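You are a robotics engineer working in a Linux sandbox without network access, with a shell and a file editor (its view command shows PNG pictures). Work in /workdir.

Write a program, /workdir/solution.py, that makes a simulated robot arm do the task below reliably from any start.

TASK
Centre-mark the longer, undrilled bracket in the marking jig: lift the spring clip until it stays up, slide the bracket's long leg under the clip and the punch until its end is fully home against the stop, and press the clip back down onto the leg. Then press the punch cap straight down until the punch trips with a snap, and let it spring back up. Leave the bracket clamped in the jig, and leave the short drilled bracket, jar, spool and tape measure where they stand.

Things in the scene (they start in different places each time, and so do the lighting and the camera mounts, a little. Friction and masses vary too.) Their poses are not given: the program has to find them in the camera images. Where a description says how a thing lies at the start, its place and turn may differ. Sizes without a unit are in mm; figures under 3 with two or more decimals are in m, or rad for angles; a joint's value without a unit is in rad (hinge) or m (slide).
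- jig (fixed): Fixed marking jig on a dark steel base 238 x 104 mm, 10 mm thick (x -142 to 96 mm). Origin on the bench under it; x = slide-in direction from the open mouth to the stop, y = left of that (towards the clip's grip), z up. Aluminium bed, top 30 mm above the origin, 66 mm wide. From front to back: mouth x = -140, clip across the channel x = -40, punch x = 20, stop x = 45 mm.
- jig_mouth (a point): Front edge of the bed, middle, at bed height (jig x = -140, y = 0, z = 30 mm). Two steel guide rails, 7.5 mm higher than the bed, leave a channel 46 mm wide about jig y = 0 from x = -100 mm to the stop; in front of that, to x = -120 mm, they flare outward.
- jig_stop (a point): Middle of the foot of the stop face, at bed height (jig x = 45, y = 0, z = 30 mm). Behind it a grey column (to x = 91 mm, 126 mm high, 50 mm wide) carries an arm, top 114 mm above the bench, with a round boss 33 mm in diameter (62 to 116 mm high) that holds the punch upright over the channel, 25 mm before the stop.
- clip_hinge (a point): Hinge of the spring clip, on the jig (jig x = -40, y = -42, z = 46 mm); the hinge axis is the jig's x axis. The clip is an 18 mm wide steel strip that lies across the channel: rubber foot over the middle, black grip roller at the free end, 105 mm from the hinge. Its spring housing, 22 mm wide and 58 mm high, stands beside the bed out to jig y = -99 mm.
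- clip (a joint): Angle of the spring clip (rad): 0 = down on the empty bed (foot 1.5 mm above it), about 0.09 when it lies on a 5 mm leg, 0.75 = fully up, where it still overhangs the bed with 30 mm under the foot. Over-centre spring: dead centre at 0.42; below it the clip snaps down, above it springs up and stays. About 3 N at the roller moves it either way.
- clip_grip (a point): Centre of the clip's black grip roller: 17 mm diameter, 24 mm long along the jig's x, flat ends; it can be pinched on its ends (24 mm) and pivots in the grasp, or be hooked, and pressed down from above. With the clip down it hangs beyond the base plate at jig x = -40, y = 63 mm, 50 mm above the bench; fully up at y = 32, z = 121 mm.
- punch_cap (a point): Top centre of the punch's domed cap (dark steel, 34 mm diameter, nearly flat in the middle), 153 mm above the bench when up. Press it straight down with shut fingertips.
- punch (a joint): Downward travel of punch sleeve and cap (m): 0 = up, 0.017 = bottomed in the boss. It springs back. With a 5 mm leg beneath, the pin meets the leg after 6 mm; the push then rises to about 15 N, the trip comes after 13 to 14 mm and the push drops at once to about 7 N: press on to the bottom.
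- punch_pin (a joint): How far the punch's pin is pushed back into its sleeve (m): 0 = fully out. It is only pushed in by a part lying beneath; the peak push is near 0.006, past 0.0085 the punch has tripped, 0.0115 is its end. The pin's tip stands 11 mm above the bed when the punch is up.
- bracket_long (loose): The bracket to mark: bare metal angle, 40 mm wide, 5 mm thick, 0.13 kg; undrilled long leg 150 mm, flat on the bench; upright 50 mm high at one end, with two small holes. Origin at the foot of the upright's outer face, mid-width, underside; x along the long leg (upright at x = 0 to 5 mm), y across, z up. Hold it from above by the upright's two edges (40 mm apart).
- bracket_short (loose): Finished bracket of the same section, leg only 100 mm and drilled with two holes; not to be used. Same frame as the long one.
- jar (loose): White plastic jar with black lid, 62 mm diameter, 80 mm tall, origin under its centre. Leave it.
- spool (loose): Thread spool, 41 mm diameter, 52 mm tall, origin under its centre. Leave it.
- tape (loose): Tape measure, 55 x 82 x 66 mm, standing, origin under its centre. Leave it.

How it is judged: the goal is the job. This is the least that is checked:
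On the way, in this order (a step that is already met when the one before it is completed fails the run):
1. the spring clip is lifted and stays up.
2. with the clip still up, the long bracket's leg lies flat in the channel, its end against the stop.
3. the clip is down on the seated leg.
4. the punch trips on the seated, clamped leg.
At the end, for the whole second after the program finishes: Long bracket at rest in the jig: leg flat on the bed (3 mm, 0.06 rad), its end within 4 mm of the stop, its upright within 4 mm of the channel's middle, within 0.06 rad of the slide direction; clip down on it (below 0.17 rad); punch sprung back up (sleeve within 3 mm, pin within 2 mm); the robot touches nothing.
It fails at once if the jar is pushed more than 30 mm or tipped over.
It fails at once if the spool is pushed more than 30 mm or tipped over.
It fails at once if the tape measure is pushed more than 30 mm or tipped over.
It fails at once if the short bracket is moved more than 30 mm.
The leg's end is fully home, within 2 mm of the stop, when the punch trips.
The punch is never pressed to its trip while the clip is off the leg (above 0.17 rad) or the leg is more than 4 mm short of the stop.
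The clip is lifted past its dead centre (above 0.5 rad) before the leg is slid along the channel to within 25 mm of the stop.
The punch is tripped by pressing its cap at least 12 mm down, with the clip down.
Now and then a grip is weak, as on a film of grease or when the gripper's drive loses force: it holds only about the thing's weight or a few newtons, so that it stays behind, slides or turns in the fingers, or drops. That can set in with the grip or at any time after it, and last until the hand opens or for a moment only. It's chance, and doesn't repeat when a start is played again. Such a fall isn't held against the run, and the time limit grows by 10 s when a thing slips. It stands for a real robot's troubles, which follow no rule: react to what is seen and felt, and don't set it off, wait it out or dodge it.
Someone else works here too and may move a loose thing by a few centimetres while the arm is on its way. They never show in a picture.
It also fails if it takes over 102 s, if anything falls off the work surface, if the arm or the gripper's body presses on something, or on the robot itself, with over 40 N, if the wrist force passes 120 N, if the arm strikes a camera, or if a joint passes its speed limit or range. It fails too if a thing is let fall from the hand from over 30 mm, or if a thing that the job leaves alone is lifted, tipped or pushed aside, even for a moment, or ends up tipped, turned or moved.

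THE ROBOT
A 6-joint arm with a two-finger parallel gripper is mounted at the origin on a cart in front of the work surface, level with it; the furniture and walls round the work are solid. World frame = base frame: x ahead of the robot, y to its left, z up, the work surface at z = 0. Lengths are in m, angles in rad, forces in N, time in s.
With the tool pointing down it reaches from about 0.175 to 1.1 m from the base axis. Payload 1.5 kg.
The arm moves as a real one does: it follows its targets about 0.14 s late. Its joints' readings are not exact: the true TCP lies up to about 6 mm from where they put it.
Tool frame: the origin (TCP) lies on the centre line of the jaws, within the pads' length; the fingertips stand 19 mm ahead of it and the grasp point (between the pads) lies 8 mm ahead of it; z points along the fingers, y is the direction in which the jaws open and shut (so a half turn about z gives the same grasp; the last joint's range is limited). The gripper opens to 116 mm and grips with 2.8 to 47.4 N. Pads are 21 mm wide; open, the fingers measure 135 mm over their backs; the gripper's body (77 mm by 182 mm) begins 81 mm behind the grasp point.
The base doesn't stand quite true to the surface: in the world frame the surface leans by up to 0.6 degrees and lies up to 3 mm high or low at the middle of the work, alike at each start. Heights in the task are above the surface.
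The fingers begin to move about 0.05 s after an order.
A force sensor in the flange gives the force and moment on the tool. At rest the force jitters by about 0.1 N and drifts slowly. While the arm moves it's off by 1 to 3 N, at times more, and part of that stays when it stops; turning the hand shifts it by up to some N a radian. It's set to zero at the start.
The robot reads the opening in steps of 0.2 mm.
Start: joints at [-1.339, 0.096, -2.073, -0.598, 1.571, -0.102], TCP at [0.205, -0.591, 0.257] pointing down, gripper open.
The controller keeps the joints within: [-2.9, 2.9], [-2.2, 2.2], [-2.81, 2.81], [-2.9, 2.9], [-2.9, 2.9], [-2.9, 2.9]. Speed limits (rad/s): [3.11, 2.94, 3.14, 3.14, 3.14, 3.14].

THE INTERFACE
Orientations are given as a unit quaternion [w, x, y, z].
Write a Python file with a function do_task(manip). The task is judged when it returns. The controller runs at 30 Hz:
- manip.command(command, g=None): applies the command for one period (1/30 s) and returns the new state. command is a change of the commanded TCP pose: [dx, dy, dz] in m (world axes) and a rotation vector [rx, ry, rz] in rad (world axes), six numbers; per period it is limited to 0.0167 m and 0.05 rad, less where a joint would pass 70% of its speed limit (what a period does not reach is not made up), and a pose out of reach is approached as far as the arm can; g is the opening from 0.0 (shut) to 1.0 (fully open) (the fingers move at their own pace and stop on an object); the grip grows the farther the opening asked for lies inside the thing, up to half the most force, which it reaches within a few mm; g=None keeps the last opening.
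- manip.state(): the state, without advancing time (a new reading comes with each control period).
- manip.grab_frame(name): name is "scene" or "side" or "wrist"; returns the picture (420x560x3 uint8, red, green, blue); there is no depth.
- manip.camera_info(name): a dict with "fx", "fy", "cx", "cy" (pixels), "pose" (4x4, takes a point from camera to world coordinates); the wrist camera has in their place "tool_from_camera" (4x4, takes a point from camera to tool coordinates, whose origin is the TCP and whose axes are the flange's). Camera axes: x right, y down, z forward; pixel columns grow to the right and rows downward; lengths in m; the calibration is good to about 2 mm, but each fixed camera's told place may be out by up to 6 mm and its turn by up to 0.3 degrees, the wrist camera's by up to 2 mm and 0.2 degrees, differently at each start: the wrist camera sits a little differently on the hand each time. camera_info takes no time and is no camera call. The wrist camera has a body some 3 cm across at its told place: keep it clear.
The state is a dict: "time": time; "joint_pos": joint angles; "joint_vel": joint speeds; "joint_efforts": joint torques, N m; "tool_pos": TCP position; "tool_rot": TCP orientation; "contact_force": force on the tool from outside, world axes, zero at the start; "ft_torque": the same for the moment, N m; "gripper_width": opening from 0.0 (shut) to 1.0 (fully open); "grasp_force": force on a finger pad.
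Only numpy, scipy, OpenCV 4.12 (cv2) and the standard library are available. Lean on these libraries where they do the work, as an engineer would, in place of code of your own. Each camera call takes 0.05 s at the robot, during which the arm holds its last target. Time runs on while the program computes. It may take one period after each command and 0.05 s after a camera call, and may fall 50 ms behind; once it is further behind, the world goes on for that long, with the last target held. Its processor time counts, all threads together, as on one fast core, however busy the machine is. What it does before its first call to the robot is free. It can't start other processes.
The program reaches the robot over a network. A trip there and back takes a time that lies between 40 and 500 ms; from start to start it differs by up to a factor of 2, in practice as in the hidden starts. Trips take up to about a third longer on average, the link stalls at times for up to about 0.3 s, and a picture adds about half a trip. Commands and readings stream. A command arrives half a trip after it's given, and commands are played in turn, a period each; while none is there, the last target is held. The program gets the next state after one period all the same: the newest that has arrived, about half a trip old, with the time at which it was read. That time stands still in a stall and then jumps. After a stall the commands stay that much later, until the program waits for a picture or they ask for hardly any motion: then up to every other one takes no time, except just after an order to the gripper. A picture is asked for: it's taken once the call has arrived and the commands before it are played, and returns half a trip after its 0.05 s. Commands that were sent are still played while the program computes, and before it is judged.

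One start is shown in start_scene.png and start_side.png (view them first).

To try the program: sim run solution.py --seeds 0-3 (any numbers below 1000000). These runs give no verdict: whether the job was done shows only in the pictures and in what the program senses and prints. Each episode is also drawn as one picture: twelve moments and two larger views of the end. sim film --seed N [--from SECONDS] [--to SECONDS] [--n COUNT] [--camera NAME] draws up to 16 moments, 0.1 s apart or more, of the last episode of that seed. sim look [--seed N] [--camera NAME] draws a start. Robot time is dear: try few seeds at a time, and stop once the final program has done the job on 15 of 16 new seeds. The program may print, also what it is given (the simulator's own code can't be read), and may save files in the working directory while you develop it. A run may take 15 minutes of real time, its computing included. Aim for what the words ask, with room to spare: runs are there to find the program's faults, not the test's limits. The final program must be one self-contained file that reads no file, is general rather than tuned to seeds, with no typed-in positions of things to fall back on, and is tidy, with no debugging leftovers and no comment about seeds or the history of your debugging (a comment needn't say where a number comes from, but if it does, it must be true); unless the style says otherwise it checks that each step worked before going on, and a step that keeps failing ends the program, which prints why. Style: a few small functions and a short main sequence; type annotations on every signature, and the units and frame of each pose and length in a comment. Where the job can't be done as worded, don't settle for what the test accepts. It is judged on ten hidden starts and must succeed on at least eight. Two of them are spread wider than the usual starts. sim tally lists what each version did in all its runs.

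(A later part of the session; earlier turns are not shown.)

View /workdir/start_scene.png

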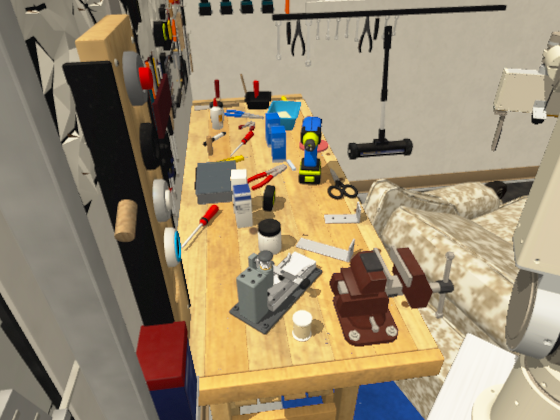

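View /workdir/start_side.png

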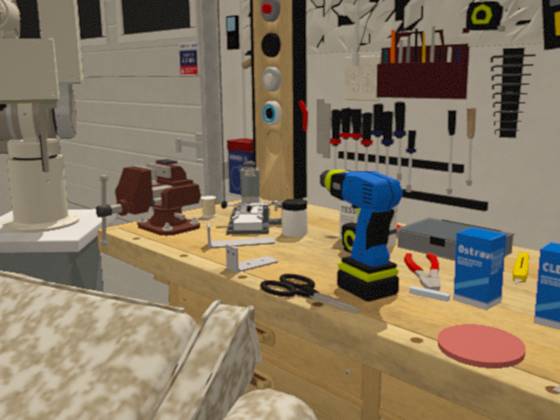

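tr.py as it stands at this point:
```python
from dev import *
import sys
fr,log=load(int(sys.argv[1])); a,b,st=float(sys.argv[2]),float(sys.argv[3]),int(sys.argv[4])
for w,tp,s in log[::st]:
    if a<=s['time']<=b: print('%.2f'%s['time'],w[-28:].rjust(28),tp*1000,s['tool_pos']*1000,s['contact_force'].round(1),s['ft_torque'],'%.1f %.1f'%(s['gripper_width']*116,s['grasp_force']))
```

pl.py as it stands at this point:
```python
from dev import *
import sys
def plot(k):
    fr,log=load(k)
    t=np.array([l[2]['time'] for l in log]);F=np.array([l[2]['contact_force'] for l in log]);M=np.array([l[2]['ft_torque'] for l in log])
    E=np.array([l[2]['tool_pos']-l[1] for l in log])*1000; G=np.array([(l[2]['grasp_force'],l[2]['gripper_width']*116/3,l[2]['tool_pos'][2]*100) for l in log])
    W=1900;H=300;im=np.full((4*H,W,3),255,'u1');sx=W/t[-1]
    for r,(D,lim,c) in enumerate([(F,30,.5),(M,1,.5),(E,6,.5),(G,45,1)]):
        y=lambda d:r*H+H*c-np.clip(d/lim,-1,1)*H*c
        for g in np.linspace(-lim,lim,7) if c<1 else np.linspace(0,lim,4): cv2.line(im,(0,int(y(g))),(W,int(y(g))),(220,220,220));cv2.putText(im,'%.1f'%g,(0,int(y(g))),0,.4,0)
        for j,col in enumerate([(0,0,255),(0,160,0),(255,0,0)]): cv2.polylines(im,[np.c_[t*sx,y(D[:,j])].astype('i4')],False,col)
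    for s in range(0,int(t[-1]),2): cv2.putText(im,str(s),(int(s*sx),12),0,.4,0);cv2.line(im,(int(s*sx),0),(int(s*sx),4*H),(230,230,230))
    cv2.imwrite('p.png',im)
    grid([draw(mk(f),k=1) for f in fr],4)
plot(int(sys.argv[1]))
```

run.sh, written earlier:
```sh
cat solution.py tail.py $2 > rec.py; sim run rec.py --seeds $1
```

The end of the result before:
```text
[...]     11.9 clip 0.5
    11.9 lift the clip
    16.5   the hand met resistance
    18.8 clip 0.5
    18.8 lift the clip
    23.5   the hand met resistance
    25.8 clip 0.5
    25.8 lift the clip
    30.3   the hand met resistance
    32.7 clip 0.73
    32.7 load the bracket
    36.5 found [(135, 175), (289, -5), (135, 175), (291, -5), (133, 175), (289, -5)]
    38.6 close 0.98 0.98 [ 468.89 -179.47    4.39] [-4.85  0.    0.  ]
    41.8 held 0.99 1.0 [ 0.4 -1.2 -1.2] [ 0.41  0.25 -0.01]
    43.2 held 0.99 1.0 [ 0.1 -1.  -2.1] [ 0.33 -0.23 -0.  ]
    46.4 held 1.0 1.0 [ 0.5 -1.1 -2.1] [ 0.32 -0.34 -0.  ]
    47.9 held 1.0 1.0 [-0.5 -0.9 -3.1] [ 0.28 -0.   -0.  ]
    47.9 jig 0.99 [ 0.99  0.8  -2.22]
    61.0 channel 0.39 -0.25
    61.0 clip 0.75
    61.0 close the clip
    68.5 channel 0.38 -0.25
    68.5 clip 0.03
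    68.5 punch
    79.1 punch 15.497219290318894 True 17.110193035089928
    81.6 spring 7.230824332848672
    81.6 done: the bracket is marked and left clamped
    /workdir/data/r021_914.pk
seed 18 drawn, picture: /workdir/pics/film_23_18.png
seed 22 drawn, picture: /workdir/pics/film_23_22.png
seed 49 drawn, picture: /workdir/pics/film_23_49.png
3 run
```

```bash
cd /workdir && cat -n solution.py | sed -n 1,420p
```

```bash
cd /workdir && cat -n solution.py | sed -n 420,900p
```

```bash
cd /workdir && cat run.sh tail.py dev.py tr.py pl.py; python3 tr.py 21 5 30 4; python3 pl.py 21; ls data pics
```

```text
     1	"""Centre-mark the long bracket in the marking jig.
     2	
     3	Lengths are in m, angles in rad, forces in N and times in s, unless a comment says mm.
     4	A pose is a 4x4 matrix that takes a point from a thing's own frame to the world frame,
     5	unless a comment names another frame. The jig, bracket and tool frames are the task's.
     6	
     7	Jig and bracket are found by fitting the outlines of their models to wrist pictures,
     8	in which grey metal stands out from the orange wood. Contacts are made by feel.
     9	"""
    10	from __future__ import annotations
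    11	
    12	import itertools
    13	from collections import Counter, deque
    14	from typing import Any, Callable, NamedTuple, Sequence
    15	
    16	import cv2
    17	import numpy as np
    18	from scipy.interpolate import CubicSpline, PchipInterpolator
    19	from scipy.optimize import least_squares
    20	from scipy.spatial.transform import Rotation
    21	
    22	Array = np.ndarray
    23	Parts = Sequence[Array]  # convex solids, each given by its corners (n x 3, m)
    24	Alarm = Callable[[], bool]  # asked in every control period; true stops the motion
    25	MM = 1e-3
    26	RATE = 30  # control periods per second
    27	MAX_TRIES = 4  # of any one step
    28	
    29	
    30	class StepFailed(Exception):
    31	    """A step did not have the effect it should have had."""
    32	
    33	
    34	# ---------------------------------------------------------------- geometry
    35	
    36	def pose(x: float = 0, y: float = 0, z: float = 0,
    37	         yaw: float = 0, pitch: float = 0, roll: float = 0) -> Array:
    38	    """Pose from a shift (m) and turns about z, the new y and the new x (rad)."""
    39	    matrix = np.eye(4)
    40	    matrix[:3, :3] = Rotation.from_euler("ZYX", [yaw, pitch, roll]).as_matrix()
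    41	    matrix[:3, 3] = x, y, z
    42	    return matrix
    43	
    44	
    45	def angles(frame: Array) -> Array:
    46	    """Yaw, pitch and roll of a pose (rad)."""
    47	    return Rotation.from_matrix(frame[:3, :3]).as_euler("ZYX")
    48	
    49	
    50	def levelled(frame: Array) -> Array:
    51	    """The same pose without pitch and roll."""
    52	    return pose(*frame[:3, 3], angles(frame)[0])
    53	
    54	
    55	def relative(frame: Array, other: Array) -> Array:
    56	    """The pose `other` in the frame `frame`."""
    57	    return np.linalg.inv(frame) @ other
    58	
    59	
    60	def apply(frame: Array, points: Array) -> Array:
    61	    """Points (... x 3, m) taken from a frame to its parent."""
    62	    return points @ frame[:3, :3].T + frame[:3, 3]
    63	
    64	
    65	def placed(frame: Array, parts: Parts) -> list[Array]:
    66	    """Solids taken from a frame to its parent."""
    67	    return [apply(frame, part) for part in parts]
    68	
    69	
    70	def box(x: Sequence[float], y: Sequence[float], z: Sequence[float]) -> Array:
    71	    """Corners (m) of a box whose limits are given in mm."""
    72	    return np.array(list(itertools.product(x, y, z)), float) * MM
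    73	
    74	
    75	# ---------------------------------------------------------------- the things and the hand
    76	
    77	# Solids in the jig frame (limits in mm): base, bed and column, a little smaller than
    78	# they are for their rounded edges, give the outline ...
    79	JIG = [box((-142, 96), (-52, 52), (1, 8.5)), box((-140, 45), (-33, 33), (10, 29.5)),
    80	       box((46, 90), (-24, 24), (10, 124))]
    81	# ... and generous boxes round spring housing, clip (down, up) and punch may hide it.
    82	JIG_FITTINGS = [box((-58, -22), (-104, -40), (0, 60)), box((-54, -26), (-42, 74), (38, 70)),
    83	                box((-54, -26), (-42, 42), (70, 131)), box((2, 45), (-18, 18), (62, 153))]
    84	HOUSING = box((-48, -32), (-97, -56), (0, 10))  # jig frame: foot of the spring housing
    85	# Solids in the bracket frame (limits in mm): leg and upright.
    86	BRACKET = [box((0, 150), (-20, 20), (0, 5)), box((0, 5), (-20, 20), (0, 50))]
    87	LEG, UPRIGHT, WIDTH, THICKNESS = 150 * MM, 50 * MM, 40 * MM, 5 * MM
    88	
    89	# Jig frame (m).
    90	BED_Z, MOUTH_X, STOP_X = 30 * MM, -140 * MM, 45 * MM
    91	# The leg goes in end first with its upright held high, clear of whatever stands before the
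    92	# jig. Each stage is the x of the leg's end, its height over the bed, and its slope (rad).
    93	OVERHEAD = (-75 * MM, 80 * MM, 0.0)
    94	DIPPED = (-64 * MM, 18 * MM, 0.38)
    95	UNDER_CLIP = (-2 * MM, 3.5 * MM, 0.30)
    96	UNDER_PUNCH = (24 * MM, 2 * MM, 0.10)
    97	NEAR_STOP = (STOP_X - 5 * MM, 2 * MM, 0.012)
    98	HOME = 1.5 * MM  # the most by which a seated leg may seem short of the stop
    99	HINGE = np.array([-40, -42, 46]) * MM
   100	CAP = np.array([20, 0, 153]) * MM
   101	CLIP_RADIUS, ROLLER_LENGTH, PUNCH_STROKE = 105 * MM, 24 * MM, 17 * MM
   102	CLIP_DOWN, CLIP_ON_LEG, CLIP_UP = 0.0, 0.09, 0.75  # clip angles (rad)
   103	
   104	# Tool frame (m).
   105	FULL_OPENING, TIP_Z, GRASP_Z = 116 * MM, 19 * MM, 8 * MM
   106	DOWN = pose(roll=np.pi)  # tool pointing down, its camera towards the parent frame's +x
   107	ROUND_UPRIGHT, ROUND_ROLLER = WIDTH + 16 * MM, ROLLER_LENGTH + 20 * MM  # open jaws
   108	FIRM = 18  # least force (N) on a pad in a sound grip
   109	
   110	# Tool poses in the world from which the camera overlooks the bench.
   111	JIG_SURVEY = pose(0.48, 0.0, 0.30) @ DOWN @ pose(pitch=0.17)
   112	BRACKET_SURVEYS = [pose(x, y, 0.30) @ DOWN @ pose(pitch=0.17)
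   113	                   for x, y in ((0.44, -0.17), (0.54, -0.34))]
   114	# Tool pose in the jig frame for a close view of jig, clip and seated bracket.
   115	INSPECT = pose(-0.06, 0.115, 0.215, -np.pi / 2) @ DOWN @ pose(pitch=0.17)
   116	AWAY_FROM_WALL = -2.25  # world yaw (rad) with the hand's flat back to the wall
   117	CARRY_Z = BED_Z + OVERHEAD[1]  # carried bracket over the bench (m): above jar, tape and spool
   118	
   119	METAL = 0.11  # tint below which a pixel is bare metal rather than wood
   120	# How far a fit may be expected to move a guess: x, y, z (m), yaw, pitch, roll (rad).
   121	ON_BENCH = (0.02, 0.02, 0.004, 0.2, 0.004, 0.004)
   122	LEANING = (0.02, 0.02, 0.002, 0.2, 0.03, 0.03)
   123	NEARBY = (0.003, 0.003, 0.001, 0.003, 0.001, 0.001)
   124	IN_HAND = (0.002, 0.002, 0.002, 0.01, 0.02, 0.002)
   125	
   126	
   127	# ---------------------------------------------------------------- vision
   128	
   129	def hand_parts(opening: float) -> list[Array]:
   130	    """Solids (tool frame) that hide the scene from the wrist camera at an opening (m)."""
   131	    gap = opening / 2 / MM - 3  # mm, with room for the camera's misalignment
   132	    fingers = [np.vstack([box((-11, 11), (side * gap, side * (gap + 15)), (20,)),
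   133	                          box((-15, 15), (side * gap, side * (gap + 22)), (-73,))])
   134	               for side in (-1, 1)]
   135	    return fingers + [box((-39, 14), (-100, 100), (-90, -73))]
   136	
   137	
   138	class View:
   139	    """A wrist picture with the tool pose (world) at which it was taken."""
   140	
   141	    def __init__(self, image: Array, info: dict, tool: Array, opening: float) -> None:
   142	        self.tool = tool
   143	        self.camera = tool @ info["tool_from_camera"]
   144	        lens = np.array([[info["fx"], 0, info["cx"]], [0, info["fy"], info["cy"]], [0, 0, 1]])
   145	        self.projection = lens @ np.linalg.inv(self.camera)[:3]
   146	        self.colour = image.astype(np.float32)
   147	        red, green, blue = cv2.split(self.colour)
   148	        self.grey = (red + green + blue) / 3
   149	        self.tint = (red - blue) / (3 * self.grey + 20)  # much the same in light and shade
   150	        self.wood = (self.tint > 0.13) & (red - blue > 28) & (green > 0.68 * red) & (green < red + 5)
   151	        self.hand = self.mask(placed(tool, hand_parts(opening)))
   152	
   153	    def project(self, points: Array) -> Array:
   154	        """Pixels of world points (m)."""
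   155	        rays = apply(self.projection, points)
   156	        return rays[..., :2] / np.maximum(rays[..., 2:], 0.01)
   157	
   158	    def mask(self, parts: Parts) -> Array:
   159	        """Picture that is 1 where any of the solids (world) is seen."""
   160	        mask = np.zeros(self.grey.shape, np.uint8)
   161	        for part in parts:
   162	            hull = cv2.convexHull(np.round(self.project(part) * 8).astype(np.int32))
   163	            cv2.fillConvexPoly(mask, hull, 1, shift=3)
   164	        return mask
   165	
   166	    def mean(self, image: Array, part: Array) -> float:
   167	        """Mean of an image over the visible pixels of a solid (world)."""
   168	        return cv2.mean(image.astype(np.float32), self.mask([part]) & (1 - self.hand))[0]
   169	
   170	
   171	class Fit(NamedTuple):
   172	    pose: Array  # world
   173	    hits: int  # points of the visible outline that lie on an edge in the picture
   174	    support: float  # their share of the visible outline
   175	    agreement: float  # their share of the outline that has wood behind it
   176	
   177	
   178	def sample(image: Array, pixels: Array, outside: float = 0) -> Array:
   179	    """Image values at pixel positions (n x ... x 2)."""
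   180	    grid = pixels.astype(np.float32).reshape(len(pixels), -1, 2)
   181	    values = cv2.remap(image, grid, None, cv2.INTER_LINEAR, borderValue=outside)
   182	    return values.reshape(pixels.shape[:-1] + image.shape[2:])
   183	
   184	
   185	def outline(view: View, parts: Parts, frame: Array, cover: Parts) -> tuple[Array, Array]:
   186	    """Points (model frame, m) and outward picture normals of a model's outline, less
   187	    what the hand or the solids `cover` (world) hide."""
   188	    points, normals = [], []
   189	    for part in parts:
   190	        pixels = view.project(apply(frame, part))
   191	        hull = cv2.convexHull(pixels.astype(np.float32), returnPoints=False).ravel()
   192	        for a, b in zip(hull, np.roll(hull, -1)):
   193	            du, dv = pixels[b] - pixels[a]
   194	            length = np.hypot(du, dv)
   195	            count = int(min(length, 400) / 3) + 1
   196	            share = (np.arange(count)[:, None] + 0.5) / count
   197	            points.append(part[a] + share * (part[b] - part[a]))
   198	            normals.append(np.tile([dv / length, -du / length], (count, 1)))
   199	    points, normals = np.vstack(points), np.vstack(normals)
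   200	    pixels = view.project(apply(frame, points))
   201	    hidden = cv2.dilate(view.hand | view.mask(cover), np.ones((5, 5), np.uint8))
   202	    outer = sample(hidden | view.mask(placed(frame, parts)), pixels + 2.5 * normals, 1)
   203	    visible = (outer == 0) & (sample(hidden, pixels - 2.5 * normals, 1) == 0)
   204	    return points[visible], normals[visible]
   205	
   206	
   207	def find_edges(view: View, pixels: Array, normals: Array, reach: int) -> tuple[Array, Array]:
   208	    """The metal-to-wood edge within `reach` pixels along each normal, and if there is one."""
   209	    along = np.arange(-reach - 2, reach + 2.1, 0.5)
   210	    lines = pixels[:, None] + along[None, :, None] * normals[:, None]
   211	    tint = sample(view.tint, lines)
   212	    rise = (tint[:, 8:] - tint[:, :-8] + tint[:, 6:-2] - tint[:, 2:-6]) / 2
   213	    rise[tint[:, :-8] > METAL] = 0
   214	    best = np.argmax(rise * (1 - 0.3 * (along[4:-4] / reach) ** 2), axis=1)
   215	    window = best[:, None] + np.arange(8)
   216	    slope = np.take_along_axis(np.diff(tint), window, axis=1).clip(0) ** 2 + 1e-12
   217	    offset = np.average(along[window] + 0.25, axis=1, weights=slope)
   218	    return pixels + offset[:, None] * normals, rise[np.arange(len(best)), best] > 0.06
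   219	
   220	
   221	def fit(view: View, parts: Parts, guess: Array, spread: Sequence[float],
   222	        cover: Parts = (), reaches: Sequence[int] = (10, 5, 3, 2)) -> Fit:
   223	    """Move a model from its guessed pose until its outline lies on the picture's edges."""
   224	    def frame(change: Array) -> Array:
   225	        return guess @ pose(*change * spread)
   226	
   227	    def misses(change: Array) -> Array:
   228	        gaps = ((view.project(apply(frame(change), points)) - edges) * normals).sum(axis=1)
   229	        # The pull towards the guess comes in small pieces, which the robust loss leaves whole.
   230	        return np.concatenate([gaps[found], np.tile(change / 6, 36)])
   231	
   232	    change = np.zeros(6)
   233	    for reach in reaches:
   234	        points, normals = outline(view, parts, frame(change), cover)
   235	        if len(points) < 20:
   236	            return Fit(guess, 0, 0.0, 0.0)
   237	        edges, found = find_edges(view, view.project(apply(frame(change), points)), normals, reach)
   238	        change = least_squares(misses, change, loss="soft_l1" if reach > 3 else "cauchy",
   239	                               f_scale=reach / 4, max_nfev=6).x
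   240	    pixels = view.project(apply(frame(change), points))
   241	    hit = found & (np.abs(((pixels - edges) * normals).sum(axis=1)) < 1)
   242	    on_wood = sample(view.wood.astype(np.uint8), pixels + 3 * normals) > 0
   243	    return Fit(frame(change), hit.sum(), hit.mean(), hit.sum() / max((hit | on_wood).sum(), 1))
   244	
   245	
   246	def guesses(view: View, plate: Array, count: int, cover: Parts = ()) -> list[Array]:
   247	    """Poses on the bench, both ways round, for the best matches of a flat box (model
   248	    frame) with the metal in the picture, leaving out the solids `cover` (world)."""
   249	    cell, rim = 3 * MM, 12 * MM
   250	    steps = np.arange(-130, 131) * cell
   251	    x, y = np.meshgrid(view.camera[0, 3] + steps, view.camera[1, 3] + steps)
   252	    metal = np.clip((METAL - view.tint) / 0.04, -1, 1) * (1 - (view.hand | view.mask(cover)))
   253	    plan = sample(metal, view.project(np.dstack([x, y, np.full_like(x, plate[:, 2].max())])))
   254	    half = np.ptp(plate, axis=0)[:2] / 2
   255	    u, v = np.meshgrid(*[steps[np.abs(steps) < np.hypot(*half) + rim]] * 2)
   256	    yaws, scores = np.radians(np.arange(0, 180, 6)), []
   257	    for cos, sin in zip(np.cos(yaws), np.sin(yaws)):
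   258	        beyond = np.maximum(abs(u * cos + v * sin) - half[0], abs(v * cos - u * sin) - half[1])
   259	        inside, around = beyond < 0, (beyond > 0) & (beyond < rim)
   260	        kernel = (inside / inside.sum() - around / around.sum()).astype(np.float32)
   261	        scores.append(cv2.filter2D(plan, -1, kernel, borderType=cv2.BORDER_CONSTANT))
   262	    best, best_yaw, poses = np.max(scores, axis=0), yaws[np.argmax(scores, axis=0)], []
   263	    for _ in range(count):
   264	        at = np.unravel_index(best.argmax(), best.shape)
   265	        poses += [pose(x[at], y[at], 0, best_yaw[at] + turn) @ pose(-plate[:, 0].mean())
   266	                  for turn in (0, np.pi)]
   267	        best[np.hypot(x - x[at], y - y[at]) < 50 * MM] = -np.inf
   268	    return poses
   269	
   270	
   271	def fit_jig(view: View, guess: Array, spread: Sequence[float] = ON_BENCH, cover: Parts = ()) -> Fit:
   272	    """Fit the jig near a guessed pose; the solids `cover` (world) may hide parts of it."""
   273	    return fit(view, JIG, levelled(guess), spread, [*placed(guess, JIG_FITTINGS), *cover])
   274	
   275	
   276	def in_channel(end_x: float, gap: float, slope: float = 0) -> Array:
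   277	    """Bracket pose (jig frame) with the leg's end at x = `end_x` and `gap` over the bed (m),
   278	    the leg sloping down to it (rad)."""
   279	    return pose(end_x, 0, BED_Z + gap, pitch=slope) @ pose(-LEG)
   280	
   281	
   282	def roller_centre(angle: float) -> Array:
   283	    """Centre of the clip's roller (jig frame, m) at a clip angle (rad)."""
   284	    return HINGE + CLIP_RADIUS * np.array([0, np.cos(angle + 0.04), np.sin(angle + 0.04)])
   285	
   286	
   287	def clip_angle(view: View, jig: Array) -> float:
   288	    """The clip angle (rad) at which the black roller is seen; coarse for small angles."""
   289	    roller = box((-11, 11), (-7, 7), (-2, 2))  # mm about the roller's centre
   290	    options = np.arange(CLIP_DOWN, CLIP_UP + 0.05, 0.025)
   291	    shades = [view.mean(view.grey, apply(jig, roller + roller_centre(a))) for a in options]
   292	    return float(options[np.argmin(shades)])
   293	
   294	
   295	def shortfall(view: View, jig: Array) -> float | None:
   296	    """How far (m) a bracket lying in the channel is short of the stop, or None if there is
   297	    none. Its upright's top shows as a metal stripe, brighter than the face beside it."""
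   298	    pitch = 0.25 * MM
   299	    x, y = np.meshgrid(np.arange(-0.205, -0.092, pitch), np.linspace(-15, 15, 16) * MM)
   300	    pixels = view.project(apply(jig, np.dstack([x, y, np.full_like(x, BED_Z + UPRIGHT)])))
   301	    shade = np.log(sample(view.colour, pixels) + 10)
   302	    edge = np.median(shade[:, :-6] - shade[:, 6:], axis=0)  # per colour, at x[0, 3:-3]
   303	    wide = round(THICKNESS / pitch)
   304	    outer, inner = np.abs(edge[:-wide]).max(axis=1), edge[wide:].mean(axis=1)
   305	    metal = np.median(sample(view.tint, pixels), axis=0)[3 + wide // 2:][:len(inner)] < METAL
   306	    score = inner * np.sqrt(outer) * metal
   307	    print("channel", round(score.max(), 2), round((STOP_X - LEG - x[0, score.argmax() + 3]) / MM, 2))
   308	    return float(STOP_X - LEG - x[0, score.argmax() + 3]) if score.max() > 0.06 else None
   309	
   310	
   311	def is_drilled(view: View, bracket: Array) -> bool:
   312	    """Whether the leg of a bracket at this pose shows holes."""
   313	    closed = cv2.morphologyEx(view.grey, cv2.MORPH_CLOSE, np.ones((11, 11), np.uint8))
   314	    middle = apply(bracket, box((30, 135), (-5, 5), (5,)))
   315	    return view.mean(view.grey < 0.42 * closed, middle) > 0.008
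   316	
   317	
   318	def at_rest(bracket: Array, jig: Array) -> Array:
   319	    """The bracket's pose with its leg on the bench, or leaning on the jig if it reaches it."""
   320	    flat = pose(*bracket[:2, 3], jig[2, 3], angles(bracket)[0])
   321	    along, across = np.meshgrid(np.arange(50 * MM, LEG, MM), [-WIDTH / 2, 0, WIDTH / 2])
   322	    under = apply(relative(jig, flat), np.dstack([along, across, 0 * along]))[..., :2]
   323	    slope = 0.0
   324	    for part in JIG[:2]:
   325	        low, high = part.min(axis=0), part.max(axis=0)
   326	        over = np.all((under > low[:2]) & (under < high[:2]), axis=2)
   327	        slope = max(slope, np.max(over * high[2] / along))
   328	    return flat @ pose(pitch=-np.arctan(slope))
   329	
   330	
   331	# ---------------------------------------------------------------- route
   332	
   333	class Ground:
   334	    """Map of how far (m) each spot of the bench is from anything that is not bare wood."""
   335	
   336	    CELL, REACH = 4 * MM, 0.5  # m
   337	
   338	    def __init__(self, views: Sequence[View], jig: Array, bracket: Array) -> None:
   339	        self.corner = apply(jig, np.array([MOUTH_X, 0, 0]))[:2] - self.REACH
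   340	        steps = np.arange(0, 2 * self.REACH, self.CELL)
   341	        x, y = np.meshgrid(self.corner[0] + steps, self.corner[1] + steps)
   342	        spots = np.dstack([x, y, np.full_like(x, jig[2, 3])])
   343	        bare = np.max([sample(v.wood & (1 - v.hand), v.project(spots)) for v in views], axis=0)
   344	        for harmless in (apply(jig, box((-160, -30), (-60, 60), (0,))),
   345	                         apply(bracket, box((-8, 158), (-28, 28), (0,)))):
   346	            cv2.fillConvexPoly(bare, cv2.convexHull(self.cells(harmless).astype(np.int32)), 1)
   347	        bare = cv2.medianBlur(bare, 3)
   348	        self.distance = self.CELL * (cv2.distanceTransform(bare, cv2.DIST_L2, 3)
   349	                                     - cv2.distanceTransform(1 - bare, cv2.DIST_L2, 3))
   350	        self.jig = jig
   351	
   352	    def cells(self, points: Array) -> Array:
   353	        """Map cells under world points (m)."""
   354	        return (points[..., :2] - self.corner) / self.CELL
   355	
   356	    def route(self, start: Array, end: Array) -> tuple[Callable[[float], Array], float]:
   357	        """Level bracket poses from start to end, bowed so that a leg that droops or drops
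   358	        on the way would meet as little as can be; and the time (s) to take for it."""
   359	        first = np.append(start[:3, 3], angles(start)[0])  # x, y, z, yaw
   360	        span = np.append(end[:3, 3] - start[:3, 3], angles(relative(start, end))[0])
   361	        shifts = np.linspace(-90, 90, 13) * MM
   362	        bows = np.array(list(itertools.product(shifts, shifts, [0], np.linspace(-0.8, 0.8, 9))))
   363	        share = np.linspace(0, 1, 25)[:, None]
   364	        paths = first + share * span + np.sin(np.pi * share) * bows[:, None]
   365	        yaw = paths[..., 3]
   366	        heading = np.dstack([np.cos(yaw), np.sin(yaw), 0 * yaw])
   367	        spine = paths[..., None, :3] + np.linspace(0, LEG, 7)[:, None] * heading[:, :, None]
   368	        clearance = sample(self.distance, self.cells(spine))[:, 1:] - WIDTH / 2
   369	        risk = np.exp(-np.maximum(clearance, -40 * MM) / (18 * MM)) @ np.linspace(0.1, 0.5, 7)
   370	        seconds = np.maximum(np.linalg.norm(np.diff(paths[..., :3], axis=1), axis=2) / 0.13,
   371	                             np.abs(np.diff(yaw)) / 0.8) + 0.015
   372	        ahead = apply(np.linalg.inv(self.jig), spine)[..., 0].max(axis=2)  # towards the clip
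   373	        allowed = ahead.max(axis=1) < ahead[0, [0, -1]].max() + MM
   374	        best = np.argmin(np.where(allowed, ((risk + 0.2) * seconds).sum(axis=1), np.inf))
   375	        if clearance[best, :, 3:].min() < 5 * MM:  # the leg has to pass over something
   376	            paths[best, :, 2] = np.maximum(paths[best, :, 2],
   377	                                           end[2, 3] + 25 * MM * np.sin(np.pi * share[:, 0]))
   378	        times = np.append(0, np.cumsum(seconds[best]))
   379	        curve = CubicSpline(times / times[-1], paths[best])
   380	        return (lambda share: pose(*curve(share))), times[-1]
   381	
   382	
   383	# ---------------------------------------------------------------- arm
   384	
   385	class Arm:
   386	    """Smooth, force-guarded motion of the tool; `target` is its commanded pose (world)."""
   387	
   388	    def __init__(self, manip: Any) -> None:
   389	        self.manip = manip
   390	        self.target = self.tool()
   391	        self.sent = self.tool()  # the target as far as the controller's limits let it be sent
   392	        self.moments = deque([0.0] * 12, maxlen=12)  # latest moments about the jaws' axis (N m)
   393	
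   394	    def tool(self) -> Array:
   395	        """Measured tool pose (world)."""
   396	        state = self.manip.state()
   397	        frame = pose(*state["tool_pos"])
   398	        frame[:3, :3] = Rotation.from_quat(state["tool_rot"], scalar_first=True).as_matrix()
   399	        return frame
   400	
   401	    def force(self) -> Array:
   402	        """Force on the tool (world axes, N), with the sensor's offset."""
   403	        return np.array(self.manip.state()["contact_force"])
   404	
   405	    def opening(self) -> float:
   406	        """Measured opening of the jaws (m)."""
   407	        return self.manip.state()["gripper_width"] * FULL_OPENING
   408	
   409	    def grip_force(self) -> float:
   410	        """Force on a pad (N)."""
   411	        return self.manip.state()["grasp_force"]
   412	
   413	    def step(self, target: Array, opening: float | None = None) -> None:
   414	        """Command a pose (world), and an opening (m) if given, for one period."""
   415	        shift = target[:3, 3] - self.sent[:3, 3]
   416	        turn = Rotation.from_matrix(target[:3, :3] @ self.sent[:3, :3].T).as_rotvec()
   417	        share = 1 / max(1, np.linalg.norm(shift) / 0.016, np.linalg.norm(turn) / 0.048)
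   418	        state = self.manip.command(share * np.concatenate([shift, turn]),
   419	                                   None if opening is None else opening / FULL_OPENING)
   420	        self.sent[:3, 3] += share * shift
```

```text
   420	        self.sent[:3, 3] += share * shift
   421	        self.sent[:3, :3] = Rotation.from_rotvec(share * turn).as_matrix() @ self.sent[:3, :3]
   422	        self.target = target
   423	        self.moments.append(state["ft_torque"] @ self.tool()[:3, 1])
   424	
   425	    def hold(self, seconds: float) -> Array:
   426	        """Stay for a while; returns the mean force (world axes, N)."""
   427	        forces = []
   428	        for _ in range(round(seconds * RATE)):
   429	            self.step(self.target)
   430	            forces.append(self.force())
   431	        return np.mean(forces, axis=0)
   432	
   433	    def settle(self) -> None:
   434	        """Wait until the readings show the arm at rest, for a second at most."""
   435	        self.hold(0.3)
   436	        for _ in range(round(0.7 * RATE)):
   437	            if np.abs(self.manip.state()["joint_vel"]).max() < 0.012:
   438	                return
   439	            self.step(self.target)
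   440	
   441	    def follow(self, path: Callable[[float], Array], seconds: float, limit: float,
   442	               alarm: Alarm | None = None) -> None:
   443	        """Follow path(0..1) (world); stop and fail on the alarm or if the force changes
   444	        by `limit` (N)."""
   445	        rest, count = self.force(), int(seconds * RATE) + 1
   446	        for share in np.arange(1, count + 1) / count:
   447	            self.step(path(share * share * (3 - 2 * share)))
   448	            knocked = np.linalg.norm(self.force() - rest) > limit
   449	            if knocked or (alarm and alarm()):
   450	                self.move(self.tool(), limit=np.inf)
   451	                raise StepFailed("the hand met resistance" if knocked else "the grip gave way")
   452	
   453	    def move(self, goal: Array, speed: float = 0.25, limit: float = 25,
   454	             pivot: Array = np.eye(4), alarm: Alarm | None = None) -> None:
   455	        """Go to a pose (world) at a mean speed (m/s), guarded as in `follow`, so that the
   456	        origin of `pivot` (tool frame) travels in a straight line."""
   457	        start, end = self.target @ pivot, goal @ pivot
   458	        shift = end[:3, 3] - start[:3, 3]
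   459	        turn = Rotation.from_matrix(end[:3, :3] @ start[:3, :3].T).as_rotvec()
   460	
   461	        def path(share: float) -> Array:
   462	            frame = pose(*start[:3, 3] + share * shift)
   463	            frame[:3, :3] = Rotation.from_rotvec(share * turn).as_matrix() @ start[:3, :3]
   464	            return frame @ np.linalg.inv(pivot)
   465	
   466	        distance = max(np.linalg.norm(shift), np.linalg.norm((goal - self.target)[:3, 3]))
   467	        self.follow(path, max(distance / speed, np.linalg.norm(turn) / 0.85,
   468	                              np.sqrt(distance / 0.25)), limit, alarm)
   469	
   470	    def rise(self, z: float) -> None:
   471	        """Go straight up until the TCP is at least at world height z (m)."""
   472	        self.move(pose(z=max(z - self.target[2, 3], 0)) @ self.target)
   473	
   474	    def feel(self, direction: Array, reach: float, speed: float, force: float) -> bool:
   475	        """Creep along a world direction, at most `reach` (m) at `speed` (m/s), until
   476	        something resists with `force` (N); stay there, and tell whether it did."""
   477	        self.settle()
   478	        rest, start, pushes = self.hold(0.2), self.target, [0.0]
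   479	        for travel in np.arange(0, reach + 0.6 * speed, speed / RATE):
   480	            self.step(pose(*min(travel, reach) * direction) @ start)
   481	            pushes.append((rest - self.force()) @ direction)
   482	            if min(pushes[-2:]) > force:
   483	                reached = (self.tool()[:3, 3] - start[:3, 3]) @ direction
   484	                self.move(pose(*reached * direction) @ start, limit=np.inf)
   485	                return True
   486	        return False
   487	
   488	    def jaws(self, opening: float) -> float:
   489	        """Ask for an opening (m) and wait until the fingers stop; returns the opening."""
   490	        self.step(self.target, opening)
   491	        start, widths = self.manip.state()["time"], []
   492	        while len(widths) < 2 * RATE and abs(self.opening() - opening) > 1.5 * MM:
   493	            self.step(self.target)
   494	            state = self.manip.state()
   495	            widths.append(self.opening())
   496	            if state["time"] > start + 0.5 and len(widths) > 5 and np.ptp(widths[-6:]) < 0.3 * MM:
   497	                break
   498	        return self.opening()
   499	
   500	    def look(self) -> View:
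   501	        """Come to rest and take a wrist picture."""
   502	        self.hold(0.3)
   503	        image = self.manip.grab_frame("wrist")
   504	        return View(image, self.manip.camera_info("wrist"), self.tool(), self.opening())
   505	
   506	
   507	def require(condition: bool, complaint: str) -> None:
   508	    """Fail the step unless the condition holds."""
   509	    if not condition:
   510	        raise StepFailed(complaint)
   511	
   512	
   513	# ---------------------------------------------------------------- jig and clip
   514	
   515	def find_jig(arm: Arm) -> Array:
   516	    """Pose of the jig, from high above; the spring housing tells which way it faces."""
   517	    arm.move(JIG_SURVEY, 0.3)
   518	    view = arm.look()
   519	    fits = [fit_jig(view, guess) for guess in guesses(view, JIG[0], 2)]
   520	    best = max(fits, key=lambda f: f.support + view.mean(view.tint < METAL, apply(f.pose, HOUSING)))
   521	    require(best.support > 0.5, "the jig is not in sight")
   522	    return levelled(best.pose)
   523	
   524	
   525	def inspect(arm: Arm, jig: Array) -> tuple[View, Array]:
   526	    """A close view of the jig, and the jig's pose as seen in it."""
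   527	    arm.rise(jig[2, 3] + 0.19)
   528	    arm.step(arm.target, ROUND_ROLLER)
   529	    arm.move(jig @ INSPECT)
   530	    view = arm.look()
   531	    seen = fit_jig(view, jig)
   532	    require(seen.support > 0.5, "the jig is not recognised from close by")
   533	    return view, levelled(seen.pose)
   534	
   535	
   536	def swing_clip(arm: Arm, jig: Array, start: float, end: float) -> None:
   537	    """Pinch the roller by its ends and lead it from one clip angle to another (rad)."""
   538	    def at(angle: float) -> Array:
   539	        """Tool pose on the roller, leaning a little away from the punch."""
   540	        return jig @ pose(*roller_centre(angle), -np.pi / 2, -0.07) @ DOWN @ pose(z=-GRASP_Z)
   541	
   542	    arm.step(arm.target, ROUND_ROLLER)
   543	    arm.move(pose(z=jig[2, 3] + 0.18 - at(start)[2, 3]) @ at(start))
   544	    arm.move(pose(z=30 * MM) @ at(start))
   545	    arm.jaws(ROUND_ROLLER)
   546	    arm.move(at(start), 0.04, 10)
   547	    arm.settle()
   548	    require(abs(arm.jaws(0) - ROLLER_LENGTH) < 3 * MM, "the fingers missed the clip's roller")
   549	    arm.follow(lambda share: at(start + share * (end - start)), 2.0, 35)
   550	    arm.settle()
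   551	    arm.jaws(ROUND_ROLLER)
   552	
   553	
   554	# ---------------------------------------------------------------- bracket
   555	
   556	def fit_bracket(view: View, guess: Array, jig: Array) -> Fit:
   557	    """Fit the long bracket, on the bench or leaning on the jig, near a guessed pose."""
   558	    seen = fit(view, BRACKET, at_rest(guess, jig), ON_BENCH, placed(jig, JIG))
   559	    resting = at_rest(seen.pose, jig)
   560	    if angles(resting)[1] < -0.01:
   561	        return fit(view, BRACKET, resting, LEANING, placed(jig, JIG))
   562	    return seen._replace(pose=levelled(seen.pose))
   563	
   564	
   565	def find_bracket(views: Sequence[View], jig: Array) -> Array:
   566	    """Pose of the long, undrilled bracket: the guess that all the views bear out best."""
   567	    rated = []
   568	    for view in views:
   569	        for guess in guesses(view, BRACKET[0], 2, placed(jig, JIG + JIG_FITTINGS)):
   570	            seen = fit_bracket(view, guess, jig)
   571	            if seen.support < 0.6 or seen.hits < 30 or is_drilled(view, seen.pose):
   572	                continue
   573	            fits = [seen if v is view else fit_bracket(v, seen.pose, jig) for v in views]
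   574	            marks = [f.hits * f.agreement ** 3 * (not is_drilled(v, f.pose))
   575	                     for f, v in zip(fits, views)]
   576	            latest = [f for f, mark in zip(fits, marks) if mark >= 0.7 * max(marks)][-1]
   577	            rated.append((sum(marks), latest.pose))
   578	    print("found", [(int(r), round(np.degrees(angles(p)[0]))) for r, p in rated])
   579	    mark, bracket = max(rated, key=lambda pair: pair[0], default=(0, None))
   580	    require(mark > 70, "the long bracket is not in sight")
   581	    return bracket
   582	
   583	
   584	class Handler:
   585	    """Takes the bracket by its upright and moves it, by poses of the bracket (world)."""
   586	
   587	    def __init__(self, arm: Arm, jig: Array, lean: float = 0) -> None:
   588	        self.arm, self.jig = arm, jig
   589	        # The tool in the bracket frame, its top leaning away from the leg by `lean` (rad).
   590	        self.grasp = pose(THICKNESS / 2, 0, 35 * MM, pitch=-lean) @ DOWN
   591	
   592	    def bracket(self) -> Array:
   593	        """Commanded pose of the held bracket."""
   594	        return self.arm.target @ np.linalg.inv(self.grasp)
   595	
   596	    def holding(self) -> bool:
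   597	        """Whether the upright is between the fingers."""
   598	        return abs(self.arm.opening() - WIDTH) < 3 * MM and self.arm.grip_force() > 1
   599	
   600	    def lost(self) -> bool:
   601	        """Whether the upright has left the fingers."""
   602	        return not self.holding()
   603	
   604	    def slipping(self) -> bool:
   605	        """Whether the grip has weakened or the leg's moment (about 0.08 N m) has just gone."""
   606	        moments = list(self.arm.moments)
   607	        return self.arm.grip_force() < FIRM or min(moments[-5:]) - max(moments[:4]) > 0.05
   608	
   609	    def move(self, goal: Array, speed: float, limit: float = 20) -> None:
   610	        """Move the held bracket so that its leg's end goes straight (m/s, N as in Arm.move)."""
   611	        self.arm.move(goal @ self.grasp, speed, limit, relative(self.grasp, pose(LEG)), self.lost)
   612	
   613	    def raised(self, bracket: Array) -> Array:
   614	        """The level pose at carrying height with the leg's end straight above where it is."""
   615	        x, y, _ = (bracket @ pose(LEG))[:3, 3]
   616	        return pose(x, y, self.jig[2, 3] + CARRY_Z, angles(bracket)[0]) @ pose(-LEG)
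   617	
   618	    def approach(self, bracket: Array) -> Array:
   619	        """Bring the open hand over the upright and look again, in case it was moved."""
   620	        above = bracket @ pose(12 * MM, 0, 55 * MM) @ self.grasp
   621	        self.arm.step(self.arm.target, ROUND_UPRIGHT)
   622	        if self.arm.target[2, 3] > above[2, 3] + 0.1:
   623	            self.arm.move(pose(z=0.09) @ above)
   624	        self.arm.move(above)
   625	        view = self.arm.look()
   626	        seen = fit_bracket(view, bracket, self.jig)
   627	        print("close", round(seen.support, 2), round(seen.agreement, 2), seen.pose[:3, 3] / MM, np.degrees(angles(seen.pose)))
   628	        require(seen.support > 0.5 and seen.agreement > 0.8 and not is_drilled(view, seen.pose),
   629	                "the bracket is no longer where it was")
   630	        return seen.pose
   631	
   632	    def grip(self, bracket: Array) -> None:
   633	        """Take the bracket by the edges of its upright, from above it."""
   634	        self.arm.move(bracket @ pose(z=44 * MM) @ self.grasp)
   635	        self.arm.move(bracket @ self.grasp, 0.04, 8)
   636	        self.arm.settle()
   637	        self.arm.jaws(0)
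   638	        require(self.holding(), "the fingers missed the upright")
   639	
   640	    def check(self) -> tuple[View, Array]:
   641	        """Look at the held bracket, and fail if it has slipped. Returns the picture and
   642	        where the bracket is, in the frame of where it should be."""
   643	        view = self.arm.look()
   644	        require(self.holding(), "the bracket slid out of the fingers")
   645	        require(self.arm.grip_force() > FIRM, "the grip is weak")
   646	        expected = view.tool @ np.linalg.inv(self.grasp)
   647	        seen = fit(view, BRACKET, expected, IN_HAND, placed(self.jig, JIG), (6, 3, 2))
   648	        slip = relative(expected, seen.pose)
   649	        print("held", round(seen.support, 2), round(seen.agreement, 2), (slip[:3, 3] / MM).round(1), np.degrees(angles(slip)).round(2))
   650	        require(seen.support > 0.3 and seen.agreement > 0.75 and np.abs(slip[:3, 3]).max() < 6 * MM
   651	                and np.abs(angles(slip)).max() < 0.06, "the bracket slipped in the fingers")
   652	        return view, slip
   653	
   654	    def lift(self, bracket: Array) -> None:
   655	        """Lift the bracket from its pose, a little at first, and see that it comes along."""
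   656	        require(self.arm.grip_force() > FIRM, "the grip is weak")
   657	        for goal in (pose(z=20 * MM) @ bracket, self.raised(bracket)):
   658	            self.move(goal, 0.12)
   659	            self.check()
   660	
   661	    def carry(self, ground: Ground, goal: Array, alarm: Alarm) -> None:
   662	        """Carry the bracket to a level pose by the safest route."""
   663	        path, seconds = ground.route(self.bracket(), goal)
   664	        self.arm.follow(lambda share: path(share) @ self.grasp, seconds, 15, alarm)
   665	
   666	    def carry_to_jig(self, ground: Ground) -> None:
   667	        """Carry the bracket over the channel, stopping to look if it seems to slip."""
   668	        for _ in range(MAX_TRIES):
   669	            try:
   670	                return self.carry(ground, self.jig @ in_channel(*OVERHEAD), self.slipping)
   671	            except StepFailed as e:
   672	                print("alarm", e)
   673	                self.check()
   674	        raise StepFailed("the bracket does not ride steadily in the hand")
   675	
   676	    def slide_in(self) -> None:
   677	        """Dip the leg's end, line it up by a picture that shows both leg and jig, and slide
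   678	        it under clip and punch in one sweep, laying the leg flat on the way."""
   679	        self.check()
   680	        self.move(self.jig @ in_channel(*DIPPED), 0.07, 10)
   681	        view, slip = self.check()
   682	        held = placed(view.tool @ relative(self.grasp, slip), BRACKET)
   683	        seen = fit_jig(view, self.jig, NEARBY, held)
   684	        print("jig", round(seen.support, 2), relative(self.jig, seen.pose)[:3, 3] / MM)
   685	        require(seen.support > 0.4, "the jig's mouth is not recognised")
   686	        yaw, pitch, _ = angles(slip)
   687	        pitch *= abs(pitch) > 0.02  # any less is within the error of the fit
   688	        grasp, jig = relative(pose(*slip[:3, 3], yaw, pitch), self.grasp), levelled(seen.pose)
   689	        stages = PchipInterpolator([0, 0.42, 0.78, 1], [DIPPED, UNDER_CLIP, UNDER_PUNCH, NEAR_STOP])
   690	        self.arm.follow(lambda share: jig @ in_channel(*stages(share)) @ grasp, 4.5, 12, self.lost)
   691	
   692	    def push_home(self) -> None:
   693	        """Set the leg on the bed, push it against the stop, and let go."""
   694	        require(self.arm.feel(-self.jig[:3, 2], 9 * MM, 4 * MM, 3), "the leg does not touch the bed")
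   695	        self.arm.move(pose(z=MM) @ self.arm.target)
   696	        require(self.arm.feel(self.jig[:3, 0], 12 * MM, 5 * MM, 6), "the leg does not reach the stop")
   697	        self.arm.hold(0.2)
   698	        self.arm.jaws(ROUND_UPRIGHT)
   699	
   700	    def put_down(self, ground: Ground, origin: Array) -> bool:
   701	        """Set a badly held bracket on the bed if it is far enough in to stay there, or else
   702	        back at the pose `origin`; tells whether it went back."""
   703	        end_x, end_y, _ = relative(self.jig, self.bracket() @ pose(LEG))[:3, 3]
   704	        entered = end_x > DIPPED[0] + 5 * MM and abs(end_y) < 10 * MM
   705	        on_bed = entered and end_x > UNDER_CLIP[0] - 15 * MM
   706	        if not on_bed and self.bracket()[2, 3] > origin[2, 3] + 40 * MM:
   707	            if entered:
   708	                self.move(self.jig @ in_channel(*DIPPED), 0.05)
   709	            self.move(self.raised(self.bracket()), 0.1)
   710	            self.carry(ground, self.raised(origin), self.lost)
   711	        self.move(pose(z=2 * MM) @ (self.jig @ in_channel(end_x, 0) if on_bed else origin), 0.06)
   712	        self.arm.settle()
   713	        self.arm.jaws(ROUND_UPRIGHT)
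   714	        return not on_bed
   715	
   716	
   717	def load_bracket(arm: Arm, view: View, jig: Array) -> None:
   718	    """Fetch the long bracket and seat it in the jig; `view` is a fresh picture of the jig."""
   719	    views = [view]
   720	    for survey in BRACKET_SURVEYS:
   721	        arm.move(survey, 0.3)
   722	        views.append(arm.look())
   723	    bracket = find_bracket(views, jig)
   724	    ground = Ground(views, jig, bracket)
   725	    # Far from the base (m) the hand leans back (rad) to keep its camera from the drill's
   726	    # chuck; near the base the vice leaves no room for that.
   727	    handler = Handler(arm, jig, np.interp(np.hypot(*bracket[:2, 3]), (0.58, 0.66), (0, 0.25)))
   728	    for _ in range(MAX_TRIES):
   729	        bracket = handler.approach(bracket)
   730	        handler.grip(bracket)
   731	        try:
   732	            handler.lift(bracket)
   733	            handler.carry_to_jig(ground)
   734	            handler.slide_in()
   735	            return handler.push_home()
   736	        except StepFailed as failure:
   737	            arm.settle()
   738	            if not (handler.holding() and handler.put_down(ground, bracket)):
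   739	                raise
   740	            print(f"  {failure}: gripping it anew")
   741	    raise StepFailed("the bracket keeps slipping")
   742	
   743	
   744	def reseat_bracket(arm: Arm, jig: Array, short_by: float) -> None:
   745	    """Take a bracket that lies in the channel `short_by` (m) from the stop and slide it home."""
   746	    handler, end_x = Handler(arm, jig), STOP_X - short_by
   747	    arm.step(arm.target, ROUND_UPRIGHT)
   748	    arm.move(jig @ in_channel(end_x, 0.15) @ handler.grasp)
   749	    handler.grip(jig @ in_channel(end_x, 0))
   750	    for stage in ((end_x - MM, *NEAR_STOP[1:]), NEAR_STOP):
   751	        handler.move(jig @ in_channel(*stage), 0.03, 10)
   752	    handler.push_home()
   753	
   754	
   755	# ---------------------------------------------------------------- punch
   756	
   757	def punch(arm: Arm, jig: Array) -> None:
   758	    """Press the cap with shut fingertips through the snap to the bottom, and let it up."""
   759	    on_cap = pose(*apply(jig, CAP), AWAY_FROM_WALL) @ DOWN @ pose(z=-TIP_Z)
   760	    arm.step(arm.target, 0)
   761	    arm.move(pose(*arm.target[:3, 3], AWAY_FROM_WALL) @ DOWN)
   762	    arm.move(pose(z=30 * MM) @ on_cap)
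   763	    arm.move(pose(z=6 * MM) @ on_cap, 0.04, 10)
   764	    arm.settle()
   765	    rest, peak, push, snapped, bottomed = arm.hold(0.2), 0.0, 0.0, False, False
   766	    while not bottomed and on_cap[2, 3] - arm.target[2, 3] < PUNCH_STROKE + 10 * MM:
   767	        arm.step(pose(z=-(1.5 if snapped else 5) * MM / RATE) @ arm.target)
   768	        before, push = push, (arm.force() - rest)[2]
   769	        peak = max(peak, push)
   770	        bottomed = push > (max(before + 0.3, peak - 3) if snapped else 28)
   771	        snapped = snapped or (peak > 10 and push < peak - 4)
   772	    bottom = pose(z=arm.tool()[2, 3] - on_cap[2, 3]) @ on_cap
   773	    print("punch", peak, snapped, (on_cap[2, 3] - bottom[2, 3]) / MM)
   774	    arm.step(bottom)
   775	    pushes = []
   776	    for lift in (PUNCH_STROKE - 4 * MM, PUNCH_STROKE + 15 * MM):
   777	        arm.move(pose(z=lift) @ bottom, 0.03, np.inf)
   778	        arm.settle()
   779	        pushes.append(arm.hold(0.3)[2])
   780	    print("spring", pushes[0] - pushes[1])
   781	    require(snapped, "the punch did not trip")
   782	    if pushes[0] - pushes[1] < 0.5:
   783	        print("warning: the cap was not felt to follow the fingers up")
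   784	
   785	
   786	# ---------------------------------------------------------------- main sequence
   787	
   788	def next_step(arm: Arm, view: View, jig: Array, fetched: bool) -> tuple[str, Callable[[], None]]:
   789	    """What is to be done next, going by how the clip and, once `fetched`, the bracket lie."""
   790	    angle, short_by = clip_angle(view, jig), shortfall(view, jig) if fetched else None
   791	    print("clip", round(angle, 2))
   792	    if angle < 0.25:
   793	        angle = CLIP_DOWN if short_by is None else CLIP_ON_LEG
   794	    elif angle > 0.66:
   795	        angle = CLIP_UP
   796	    if short_by is not None and short_by < HOME:
   797	        if angle > CLIP_ON_LEG:
   798	            return "close the clip", lambda: swing_clip(arm, jig, angle, CLIP_ON_LEG)
   799	        return "punch", lambda: punch(arm, jig)
   800	    if angle < CLIP_UP:
   801	        return "lift the clip", lambda: swing_clip(arm, jig, angle, CLIP_UP - 0.02)
   802	    if short_by is None:
   803	        return "load the bracket", lambda: load_bracket(arm, view, jig)
   804	    return "reseat the bracket", lambda: reseat_bracket(arm, jig, short_by)
   805	
   806	
   807	def mark_bracket(arm: Arm) -> None:
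   808	    """Inspect the jig and do the step that is due, until the punch has tripped."""
   809	    jig, tries, trouble = find_jig(arm), Counter(), ""
   810	    while True:
   811	        view, jig = inspect(arm, jig)
   812	        name, step = next_step(arm, view, jig, tries["load the bracket"] > 0)
   813	        require(tries[name] < MAX_TRIES, f"cannot {name}: {trouble}")
   814	        tries[name] += 1
   815	        print(name)
   816	        try:
   817	            step()
   818	            if name == "punch":
   819	                return
   820	            trouble = "it is not seen to have worked"
   821	        except StepFailed as failure:
   822	            trouble = str(failure)
   823	            print(f"  {trouble}")
   824	            if arm.grip_force() > 1:
   825	                arm.jaws(ROUND_UPRIGHT)
   826	
   827	
   828	def do_task(manip: Any) -> None:
   829	    """Lift the clip, seat the long bracket, clamp it and punch it."""
   830	    try:
   831	        mark_bracket(Arm(manip))
   832	        print("done: the bracket is marked and left clamped")
   833	    except StepFailed as failure:
   834	        print(f"giving up: {failure}")
```

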